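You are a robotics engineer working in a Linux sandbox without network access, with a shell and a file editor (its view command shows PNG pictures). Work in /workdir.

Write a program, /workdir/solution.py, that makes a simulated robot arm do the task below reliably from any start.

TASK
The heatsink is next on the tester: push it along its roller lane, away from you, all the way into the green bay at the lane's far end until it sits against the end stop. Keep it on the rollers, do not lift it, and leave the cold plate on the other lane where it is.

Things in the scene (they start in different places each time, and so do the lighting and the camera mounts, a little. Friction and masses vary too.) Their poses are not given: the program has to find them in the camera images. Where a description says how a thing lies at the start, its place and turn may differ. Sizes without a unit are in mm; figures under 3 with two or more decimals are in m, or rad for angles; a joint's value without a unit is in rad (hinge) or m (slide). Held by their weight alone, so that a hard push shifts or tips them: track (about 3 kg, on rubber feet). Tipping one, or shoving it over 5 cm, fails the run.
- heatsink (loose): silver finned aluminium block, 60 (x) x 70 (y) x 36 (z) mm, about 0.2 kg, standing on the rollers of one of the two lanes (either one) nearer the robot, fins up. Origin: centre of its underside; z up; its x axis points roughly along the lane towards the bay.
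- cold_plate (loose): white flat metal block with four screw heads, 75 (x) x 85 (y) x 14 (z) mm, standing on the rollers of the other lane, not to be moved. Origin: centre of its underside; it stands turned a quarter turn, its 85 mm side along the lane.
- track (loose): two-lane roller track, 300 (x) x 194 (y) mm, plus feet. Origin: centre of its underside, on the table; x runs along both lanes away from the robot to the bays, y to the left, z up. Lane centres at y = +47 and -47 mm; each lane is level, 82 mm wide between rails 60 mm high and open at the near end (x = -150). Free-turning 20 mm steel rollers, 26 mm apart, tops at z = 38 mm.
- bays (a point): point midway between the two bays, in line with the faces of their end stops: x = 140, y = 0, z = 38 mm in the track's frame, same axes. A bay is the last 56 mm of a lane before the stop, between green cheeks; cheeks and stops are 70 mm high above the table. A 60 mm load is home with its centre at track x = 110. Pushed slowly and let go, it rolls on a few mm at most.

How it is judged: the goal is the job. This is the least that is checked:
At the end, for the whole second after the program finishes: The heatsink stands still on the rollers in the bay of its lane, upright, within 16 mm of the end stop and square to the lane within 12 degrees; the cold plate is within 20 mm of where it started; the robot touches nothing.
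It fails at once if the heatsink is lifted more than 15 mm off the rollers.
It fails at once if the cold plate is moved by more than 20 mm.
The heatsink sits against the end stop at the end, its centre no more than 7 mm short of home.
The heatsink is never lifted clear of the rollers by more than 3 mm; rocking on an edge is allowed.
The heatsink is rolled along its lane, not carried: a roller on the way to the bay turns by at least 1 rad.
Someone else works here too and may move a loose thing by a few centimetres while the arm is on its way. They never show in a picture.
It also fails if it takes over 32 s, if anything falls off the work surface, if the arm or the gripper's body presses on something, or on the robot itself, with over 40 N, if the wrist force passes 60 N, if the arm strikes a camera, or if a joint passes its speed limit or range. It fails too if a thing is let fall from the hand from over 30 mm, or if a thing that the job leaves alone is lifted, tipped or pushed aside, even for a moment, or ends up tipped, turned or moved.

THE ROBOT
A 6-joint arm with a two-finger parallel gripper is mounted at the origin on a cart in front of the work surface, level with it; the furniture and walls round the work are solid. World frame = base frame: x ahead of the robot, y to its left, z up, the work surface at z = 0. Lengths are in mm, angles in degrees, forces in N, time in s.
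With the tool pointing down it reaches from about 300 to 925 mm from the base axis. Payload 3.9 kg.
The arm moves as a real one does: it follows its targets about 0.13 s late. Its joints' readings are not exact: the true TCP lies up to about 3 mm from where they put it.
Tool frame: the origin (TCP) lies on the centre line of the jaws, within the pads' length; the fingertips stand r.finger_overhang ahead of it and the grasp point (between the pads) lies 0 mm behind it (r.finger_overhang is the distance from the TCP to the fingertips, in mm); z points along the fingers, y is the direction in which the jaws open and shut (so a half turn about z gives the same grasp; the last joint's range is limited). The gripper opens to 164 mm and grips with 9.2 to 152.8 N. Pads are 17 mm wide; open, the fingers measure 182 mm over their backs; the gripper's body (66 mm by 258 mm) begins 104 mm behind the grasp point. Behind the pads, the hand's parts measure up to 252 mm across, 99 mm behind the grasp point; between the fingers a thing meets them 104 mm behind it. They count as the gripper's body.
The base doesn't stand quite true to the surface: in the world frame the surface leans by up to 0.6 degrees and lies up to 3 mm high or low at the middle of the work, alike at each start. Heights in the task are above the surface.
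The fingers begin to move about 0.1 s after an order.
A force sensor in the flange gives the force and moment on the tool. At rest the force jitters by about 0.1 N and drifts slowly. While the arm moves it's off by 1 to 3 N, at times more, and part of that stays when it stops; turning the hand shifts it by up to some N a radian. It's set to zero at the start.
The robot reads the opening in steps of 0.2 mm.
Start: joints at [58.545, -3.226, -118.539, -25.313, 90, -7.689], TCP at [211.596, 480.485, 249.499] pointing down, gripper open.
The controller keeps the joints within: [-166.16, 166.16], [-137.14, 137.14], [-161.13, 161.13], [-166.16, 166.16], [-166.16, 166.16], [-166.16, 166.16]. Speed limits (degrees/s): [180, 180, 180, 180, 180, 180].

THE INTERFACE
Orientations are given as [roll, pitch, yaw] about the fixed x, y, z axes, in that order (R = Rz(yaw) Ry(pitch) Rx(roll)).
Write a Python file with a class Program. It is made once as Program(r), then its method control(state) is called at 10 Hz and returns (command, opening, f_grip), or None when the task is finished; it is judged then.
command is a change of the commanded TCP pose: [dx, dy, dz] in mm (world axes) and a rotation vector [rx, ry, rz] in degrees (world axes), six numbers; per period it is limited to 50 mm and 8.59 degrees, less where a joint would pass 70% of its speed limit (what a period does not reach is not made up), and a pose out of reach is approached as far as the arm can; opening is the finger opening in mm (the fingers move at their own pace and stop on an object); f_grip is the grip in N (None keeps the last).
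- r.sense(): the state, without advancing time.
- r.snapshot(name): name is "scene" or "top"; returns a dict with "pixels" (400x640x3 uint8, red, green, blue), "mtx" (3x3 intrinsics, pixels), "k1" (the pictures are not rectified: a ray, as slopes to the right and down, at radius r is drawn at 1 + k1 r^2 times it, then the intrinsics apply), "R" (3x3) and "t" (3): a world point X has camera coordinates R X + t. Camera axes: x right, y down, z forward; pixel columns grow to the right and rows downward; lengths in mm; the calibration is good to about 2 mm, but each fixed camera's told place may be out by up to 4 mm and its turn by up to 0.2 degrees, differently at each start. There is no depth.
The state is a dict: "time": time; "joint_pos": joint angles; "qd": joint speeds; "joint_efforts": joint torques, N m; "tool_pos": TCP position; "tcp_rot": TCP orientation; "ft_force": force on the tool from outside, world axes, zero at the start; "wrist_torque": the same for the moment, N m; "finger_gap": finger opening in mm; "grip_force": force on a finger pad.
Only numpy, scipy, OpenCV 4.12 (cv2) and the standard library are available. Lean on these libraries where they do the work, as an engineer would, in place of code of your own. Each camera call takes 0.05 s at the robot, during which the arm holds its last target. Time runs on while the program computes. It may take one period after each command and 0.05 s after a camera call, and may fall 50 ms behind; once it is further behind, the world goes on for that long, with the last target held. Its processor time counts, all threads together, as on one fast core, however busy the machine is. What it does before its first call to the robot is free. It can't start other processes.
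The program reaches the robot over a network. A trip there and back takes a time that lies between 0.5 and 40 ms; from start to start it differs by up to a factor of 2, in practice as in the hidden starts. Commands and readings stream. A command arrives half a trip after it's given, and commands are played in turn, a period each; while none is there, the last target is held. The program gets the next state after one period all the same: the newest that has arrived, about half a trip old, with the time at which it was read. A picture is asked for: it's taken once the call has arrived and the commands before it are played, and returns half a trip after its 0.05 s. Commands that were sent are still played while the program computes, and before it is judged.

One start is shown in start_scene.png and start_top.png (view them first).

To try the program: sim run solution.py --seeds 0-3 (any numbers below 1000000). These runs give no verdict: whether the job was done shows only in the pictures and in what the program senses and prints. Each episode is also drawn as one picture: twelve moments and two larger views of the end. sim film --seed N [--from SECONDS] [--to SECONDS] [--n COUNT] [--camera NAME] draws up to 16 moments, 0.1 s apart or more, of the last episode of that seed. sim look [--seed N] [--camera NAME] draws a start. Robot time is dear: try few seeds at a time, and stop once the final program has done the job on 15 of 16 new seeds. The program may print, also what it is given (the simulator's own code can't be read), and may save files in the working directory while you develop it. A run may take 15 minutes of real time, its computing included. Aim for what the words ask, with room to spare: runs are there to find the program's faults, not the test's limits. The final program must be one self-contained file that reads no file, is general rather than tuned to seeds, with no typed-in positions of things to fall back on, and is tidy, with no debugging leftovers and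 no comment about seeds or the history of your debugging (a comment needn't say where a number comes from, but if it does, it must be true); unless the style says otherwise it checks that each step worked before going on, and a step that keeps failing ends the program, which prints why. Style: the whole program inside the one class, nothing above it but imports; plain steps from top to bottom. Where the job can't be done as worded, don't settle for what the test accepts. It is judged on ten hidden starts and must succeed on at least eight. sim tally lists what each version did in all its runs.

View /workdir/start_scene.png

View /workdir/start_top.png

```bash
cd /workdir; ls -la; sim --help; sim run --help; sim look --help; sim film --help
```

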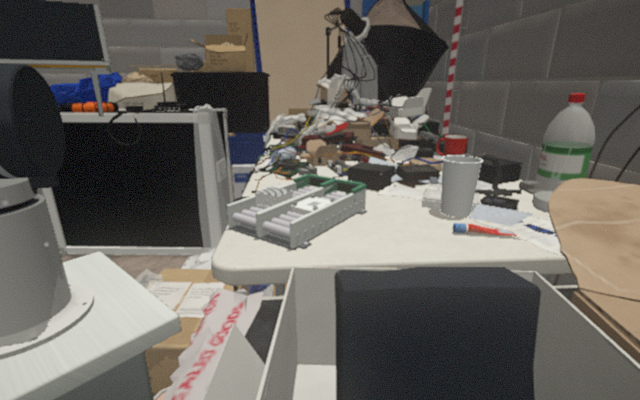

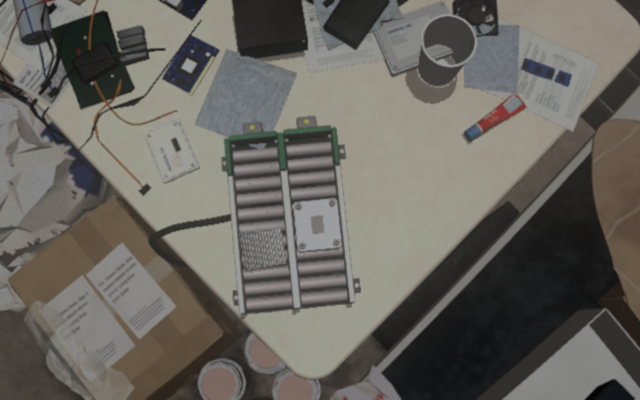

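```text
total 784
drwxr-xr-x  3 agent agent   4096 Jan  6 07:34 .
drwxr-xr-x 23 root  root    4096 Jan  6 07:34 ..
drwxr-xr-x  2 agent agent   4096 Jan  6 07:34 pics
-rw-r--r--  1 agent agent 453356 Jan  1  1970 start_scene.png
-rw-r--r--  1 agent agent 335417 Jan  1  1970 start_top.png
usage: sim [-h] {run,look,film,tally} ...

positional arguments:
  {run,look,film,tally}

options:
  -h, --help            show this help message and exit
usage: sim run [-h] [--seeds SEEDS] [--film] program

positional arguments:
  program

options:
  -h, --help     show this help message and exit
  --seeds SEEDS
  --film
usage: sim look [-h] [--seed SEED] [--camera CAMERA]

options:
  -h, --help       show this help message and exit
  --seed SEED
  --camera CAMERA
usage: sim film [-h] [--seed SEED] [--from START] [--to STOP] [--n N]
                [--camera CAMERA]

options:
  -h, --help       show this help message and exit
  --seed SEED
  --from START
  --to STOP
  --n N
  --camera CAMERA
```

```bash
cd /workdir; mkdir -p dev; cat > dev/cap.py <<'E'
import numpy as np, pickle, time, os
class Program:
    def __init__(s, r):
        s.r=r
        d={n:r.snapshot(n) for n in ("top","scene")}
        d['state']=r.sense()
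        print([a for a in dir(r) if not a.startswith('_')], r.finger_overhang)
        k=len([f for f in os.listdir('/workdir/dev') if f.endswith('.pkl')])
        pickle.dump(d,open('/workdir/dev/c%02d_%d.pkl'%(k,os.getpid()),'wb'))
        print(k, d['state'])
        for n in ("top","scene"):
            c=d[n]; print(n,c['mtx'],c['k1'],c['R'],-np.array(c['R']).T@c['t'])
    def control(s, st): return None
E
sim run dev/cap.py --seeds 0-7; ls dev pics; nproc; python3 -c "import matplotlib"
```

```text
seed 0: ran (1.41 s)
  peaks (forces smoothed over 0.04 s; joint_speed as a share of its limit): {'wrist_N': 0.04, 'joint_speed': 0.0}
  printed:
    ['PlanningError', 'finger_overhang', 'sense', 'snapshot'] 11.0
    3 {'time': 0.1083, 'joint_pos': array([  58.54780392,   -3.22447559, -118.54129006,  -25.28817703,
             89.99805817,   -7.68979649]), 'qd': array([-0.0569623 ,  0.01342279,  0.01029783,  0.0039218 , -0.02941179,
           -0.01970627]), 'joint_efforts': array([-4.37638907e-02, -3.13871558e+01,  3.32148422e+01, -7.87356605e+00,
           -1.34964426e-02, -4.69709023e-02]), 'tool_pos': array([211.50408217, 480.3665944 , 249.37058118]), 'tcp_rot': array([-1.79998092e+02,  2.86397435e-02,  6.62376014e+01]), 'ft_force': array([-0.04701957,  0.14987428, -0.02511455]), 'wrist_torque': array([-4.70738406e-03,  5.50766202e-05,  6.59904059e-03]), 'grip_force': 0.0, 'finger_gap': 164.052}
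    top [[777.10062889   0.         312.62833584]
     [  0.         777.10062889 204.78355401]
     [  0.           0.           1.        ]] -0.20950878683723428 [[ 0.00403738 -0.99998998  0.00193326]
     [-0.98664142 -0.00429832 -0.16285035]
     [ 0.16285703 -0.00124995 -0.98664889]] [ 374.27595489  -67.06186635 1351.77418536]
    scene [[352.49979454   0.         320.95216562]
     [  0.         352.49979454 200.97553943]
     [  0.           0.           1.        ]] 0.019629744466926752 [[ 0.62887102 -0.7768337  -0.0324136 ]
     [-0.25331646 -0.16529682 -0.95315672]
     [ 0.7350864   0.60762354 -0.30073514]] [ -48.42665661 -605.7869059   304.31757532]
seed 1: ran (1.41 s)
  peaks (forces smoothed over 0.04 s; joint_speed as a share of its limit): {'wrist_N': 0.04, 'joint_speed': 0.0}
  printed:
    ['PlanningError', 'finger_overhang', 'sense', 'snapshot'] 11.0
    1 {'time': 0.1083, 'joint_pos': array([  58.54461034,   -3.22428519, -118.54044825,  -25.29035804,
             90.00042476,   -7.68988076]), 'qd': array([-0.02016055, -0.03033139, -0.02285887, -0.01661086, -0.09001419,
           -0.02152716]), 'joint_efforts': array([ -0.13473642, -31.38098603,  33.1863066 ,  -7.77251401,
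             0.03822826,  -0.04447375]), 'tool_pos': array([211.52971648, 480.37623467, 249.38531446]), 'tcp_rot': array([-1.79996126e+02,  2.55161093e-02,  6.62344919e+01]), 'ft_force': array([ 0.23255355, -0.12016683, -0.00433829]), 'wrist_torque': array([ 0.01276755,  0.00500853, -0.00711249]), 'grip_force': 0.0, 'finger_gap': 164.052}
    top [[777.10062889   0.         312.62833584]
     [  0.         777.10062889 204.78355401]
     [  0.           0.           1.        ]] -0.20950878683723428 [[-0.01918291 -0.99980402  0.00489355]
     [-0.99019249  0.01832059 -0.1385034 ]
     [ 0.1383866  -0.00750245 -0.99034987]] [ 376.51461568  -78.50616176 1348.86482378]
    scene [[352.49979454   0.         320.95216562]
     [  0.         352.49979454 200.97553943]
     [  0.           0.           1.        ]] 0.019629744466926752 [[ 0.63010873 -0.77648304 -0.00608903]
     [-0.23991943 -0.18722252 -0.95256832]
     [ 0.73851314  0.60168249 -0.30426391]] [ -33.10331389 -587.98825413  308.85123142]
seed 2: ran (1.41 s)
  peaks (forces smoothed over 0.04 s; joint_speed as a share of its limit): {'wrist_N': 0.04, 'joint_speed': 0.0}
  printed:
    ['PlanningError', 'finger_overhang', 'sense', 'snapshot'] 11.0
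    0 {'time': 0.1083, 'joint_pos': array([  58.5465541 ,   -3.22636925, -118.540037  ,  -25.2906299 ,
             90.00028298,   -7.68756009]), 'qd': array([-0.00568826, -0.02826243,  0.05935176, -0.05830572,  0.03151464,
            0.00700153]), 'joint_efforts': array([-1.18725704e-01, -3.14446805e+01,  3.32538381e+01, -7.75786045e+00,
            2.08291064e-02, -2.39873340e-02]), 'tool_pos': array([211.51689957, 480.38770411, 249.40919518]), 'tcp_rot': array([-1.79996638e+02,  2.27929371e-02,  6.62341148e+01]), 'ft_force': array([-0.17376027, -0.31493833, -0.05059854]), 'wrist_torque': array([ 0.00808452, -0.00150986,  0.00483383]), 'grip_force': 0.0, 'finger_gap': 164.052}
    top [[777.10062889   0.         312.62833584]
     [  0.         777.10062889 204.78355401]
     [  0.           0.           1.        ]] -0.20950878683723428 [[-0.028811   -0.99955782 -0.00735497]
     [-0.98709013  0.02960986 -0.15740502]
     [ 0.1575532   0.00272502 -0.98750674]] [ 361.13542191  -85.08591166 1375.55555198]
    scene [[352.49979454   0.         320.95216562]
     [  0.         352.49979454 200.97553943]
     [  0.           0.           1.        ]] 0.019629744466926752 [[ 0.63140587 -0.775451    0.00154278]
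     [-0.24193294 -0.19888173 -0.9496918 ]
     [ 0.73674628  0.59926773 -0.31318223]] [ -52.41016863 -607.70295628  314.90718143]
seed 3: ran (1.42 s)
  peaks (forces smoothed over 0.04 s; joint_speed as a share of its limit): {'wrist_N': 0.04, 'joint_speed': 0.0}
  printed:
    ['PlanningError', 'finger_overhang', 'sense', 'snapshot'] 11.0
    2 {'time': 0.1167, 'joint_pos': array([  58.5465879 ,   -3.22459338, -118.54234506,  -25.28843376,
             90.00068467,   -7.68751708]), 'qd': array([-0.06194278, -0.05238744, -0.00432208,  0.05287881,  0.02587933,
            0.09272781]), 'joint_efforts': array([-7.13350149e-02, -3.14381118e+01,  3.32468219e+01, -7.76941301e+00,
           -5.06681516e-02, -2.45934378e-02]), 'tool_pos': array([211.49919351, 480.36329973, 249.36263176]), 'tcp_rot': array([-1.79995400e+02,  2.89628249e-02,  6.62341060e+01]), 'ft_force': array([-0.41093771, -0.05531841, -0.09152514]), 'wrist_torque': array([-0.00316546,  0.00515623,  0.00330717]), 'grip_force': 0.0, 'finger_gap': 164.052}
    top [[777.10062889   0.         312.62833584]
     [  0.         777.10062889 204.78355401]
     [  0.           0.           1.        ]] -0.20950878683723428 [[-0.01247644 -0.99990352 -0.00610616]
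     [-0.98926164  0.01323252 -0.14555516]
     [ 0.14562191  0.00422458 -0.98933129]] [ 376.60047656  -85.63449322 1370.8348397 ]
    scene [[352.49979454   0.         320.95216562]
     [  0.         352.49979454 200.97553943]
     [  0.           0.           1.        ]] 0.019629744466926752 [[ 0.65451592 -0.7557191   0.02230591]
     [-0.21435372 -0.21377932 -0.95307444]
     [ 0.7250251   0.61902104 -0.30191317]] [ -43.4922265  -596.48030213  318.99716491]
seed 4: ran (1.42 s)
  peaks (forces smoothed over 0.04 s; joint_speed as a share of its limit): {'wrist_N': 0.04, 'joint_speed': 0.0}
  printed:
    ['PlanningError', 'finger_overhang', 'sense', 'snapshot'] 11.0
    6 {'time': 0.1167, 'joint_pos': array([  58.54559847,   -3.2227851 , -118.53953999,  -25.29042602,
             90.00256343,   -7.69083743]), 'qd': array([ 0.06887421,  0.05198968, -0.08068016, -0.0158591 ,  0.06674838,
           -0.01725408]), 'joint_efforts': array([-7.56425869e-02, -3.13358415e+01,  3.31719730e+01, -7.74938552e+00,
           -2.54420128e-02,  7.53663687e-02]), 'tool_pos': array([211.51560651, 480.39141086, 249.38058267]), 'tcp_rot': array([-1.79993936e+02,  2.57489815e-02,  6.62364367e+01]), 'ft_force': array([ 0.15182523, -0.19343266, -0.13150146]), 'wrist_torque': array([-0.01009337,  0.00115304, -0.0021314 ]), 'grip_force': 0.0, 'finger_gap': 164.052}
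    top [[777.10062889   0.         312.62833584]
     [  0.         777.10062889 204.78355401]
     [  0.           0.           1.        ]] -0.20950878683723428 [[-0.0312645  -0.99950468  0.00359385]
     [-0.98586673  0.03024543 -0.16477866]
     [ 0.16458834 -0.00869478 -0.98632402]] [ 378.2848459   -80.00795665 1346.32923529]
    scene [[352.49979454   0.         320.95216562]
     [  0.         352.49979454 200.97553943]
     [  0.           0.           1.        ]] 0.019629744466926752 [[ 0.62440999 -0.78109374  0.00217392]
     [-0.26160545 -0.21174943 -0.94166065]
     [ 0.73598557  0.58741361 -0.33655683]] [ -36.75301857 -585.06870582  328.7321061 ]
seed 5: ran (1.42 s)
  peaks (forces smoothed over 0.04 s; joint_speed as a share of its limit): {'wrist_N': 0.04, 'joint_speed': 0.0}
  printed:
    ['PlanningError', 'finger_overhang', 'sense', 'snapshot'] 11.0
    4 {'time': 0.1167, 'joint_pos': array([  58.54515106,   -3.22370346, -118.54177514,  -25.28936898,
             90.00281553,   -7.68789447]), 'qd': array([-0.06721555,  0.00374353,  0.03464562,  0.0405956 ,  0.05311767,
            0.02724575]), 'joint_efforts': array([-8.61843102e-02, -3.13715009e+01,  3.32030935e+01, -7.84654057e+00,
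           -4.05808846e-02, -7.55243050e-03]), 'tool_pos': array([211.50653247, 480.37127458, 249.36359547]), 'tcp_rot': array([-1.79993370e+02,  2.80680508e-02,  6.62330465e+01]), 'ft_force': array([ 0.08200596, -0.00655322, -0.19525128]), 'wrist_torque': array([-0.0027898 ,  0.00812038,  0.00373439]), 'grip_force': 0.0, 'finger_gap': 164.052}
    top [[777.10062889   0.         312.62833584]
     [  0.         777.10062889 204.78355401]
     [  0.           0.           1.        ]] -0.20950878683723428 [[-1.83151435e-02 -9.99832163e-01  4.49517377e-04]
     [-9.85330041e-01  1.79731899e-02 -1.69710559e-01]
     [ 1.69673996e-01 -3.55119623e-03 -9.85493848e-01]] [ 352.18856973  -79.47392874 1375.85025659]
    scene [[352.49979454   0.         320.95216562]
     [  0.         352.49979454 200.97553943]
     [  0.           0.           1.        ]] 0.019629744466926752 [[ 0.61706737 -0.78674873 -0.01594687]
     [-0.22558834 -0.15744752 -0.96141572]
     [ 0.7538818   0.59685569 -0.27463707]] [ -42.47027569 -579.39230299  306.40534907]
seed 6: ran (1.41 s)
  peaks (forces smoothed over 0.04 s; joint_speed as a share of its limit): {'wrist_N': 0.04, 'joint_speed': 0.0}
  printed:
    ['PlanningError', 'finger_overhang', 'sense', 'snapshot'] 11.0
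    5 {'time': 0.1083, 'joint_pos': array([  58.54397062,   -3.22546787, -118.53999912,  -25.28998385,
             90.00115216,   -7.69043474]), 'qd': array([-0.0031444 , -0.03578172, -0.02966806, -0.03785759,  0.00964111,
           -0.1243177 ]), 'joint_efforts': array([-4.12790492e-02, -3.13364437e+01,  3.33092692e+01, -7.76649009e+00,
            9.70163796e-03,  1.52072773e-02]), 'tool_pos': array([211.53297563, 480.37759257, 249.39886231]), 'tcp_rot': array([-1.79995573e+02,  2.41724329e-02,  6.62344061e+01]), 'ft_force': array([-0.11901192,  0.17081729, -0.44916108]), 'wrist_torque': array([ 0.00439528,  0.00868782, -0.01012376]), 'grip_force': 0.0, 'finger_gap': 164.052}
    top [[777.10062889   0.         312.62833584]
     [  0.         777.10062889 204.78355401]
     [  0.           0.           1.        ]] -0.20950878683723428 [[ 0.02286431 -0.99973492 -0.00270396]
     [-0.98778199 -0.02217373 -0.15425651]
     [ 0.15415567  0.0061979  -0.98802713]] [ 360.85088106  -98.69659164 1375.27617302]
    scene [[352.49979454   0.         320.95216562]
     [  0.         352.49979454 200.97553943]
     [  0.           0.           1.        ]] 0.019629744466926752 [[ 0.62393759 -0.78115981 -0.02216391]
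     [-0.25618639 -0.1776654  -0.95015974]
     [ 0.73828884  0.59851847 -0.31097464]] [ -31.07300729 -579.60977813  329.89620809]
seed 7: ran (1.41 s)
  peaks (forces smoothed over 0.04 s; joint_speed as a share of its limit): {'wrist_N': 0.04, 'joint_speed': 0.0}
  printed:
    ['PlanningError', 'finger_overhang', 'sense', 'snapshot'] 11.0
    7 {'time': 0.1083, 'joint_pos': array([  58.54416073,   -3.22367676, -118.54254392,  -25.28832753,
             90.00166411,   -7.68732901]), 'qd': array([-0.01770102,  0.00397314,  0.05063035,  0.03158916, -0.01043565,
            0.03261966]), 'joint_efforts': array([ -0.14936166, -31.37770142,  33.18228006,  -7.74047456,
            -0.13492562,  -0.05434522]), 'tool_pos': array([211.51395586, 480.35484771, 249.35201018]), 'tcp_rot': array([-1.79994266e+02,  3.00425614e-02,  6.62314908e+01]), 'ft_force': array([ 0.08807649,  0.23306498, -0.0369434 ]), 'wrist_torque': array([ 0.01089058, -0.00080696, -0.0015271 ]), 'grip_force': 0.0, 'finger_gap': 164.052}
    top [[777.10062889   0.         312.62833584]
     [  0.         777.10062889 204.78355401]
     [  0.           0.           1.        ]] -0.20950878683723428 [[-0.01639761 -0.99956062  0.0246918 ]
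     [-0.98941308  0.0126598  -0.1445735 ]
     [ 0.14419738 -0.02680105 -0.98918594]] [ 378.32284747  -68.52189065 1345.0655708 ]
    scene [[352.49979454   0.         320.95216562]
     [  0.         352.49979454 200.97553943]
     [  0.           0.           1.        ]] 0.019629744466926752 [[ 0.60733543 -0.79427506 -0.01645605]
     [-0.22290433 -0.15048687 -0.9631549 ]
     [ 0.7625335   0.58862622 -0.26844336]] [ -61.82858395 -600.76901935  302.58290519]
8 run
dev:
c00_863.pkl
c01_862.pkl
c02_865.pkl
c03_861.pkl
c04_903.pkl
c05_905.pkl
c06_900.pkl
c07_909.pkl
cap.py

pics:
4
Traceback (most recent call last):
  File "<string>", line 1, in <module>
    import matplotlib
ModuleNotFoundError: No module named 'matplotlib'
```

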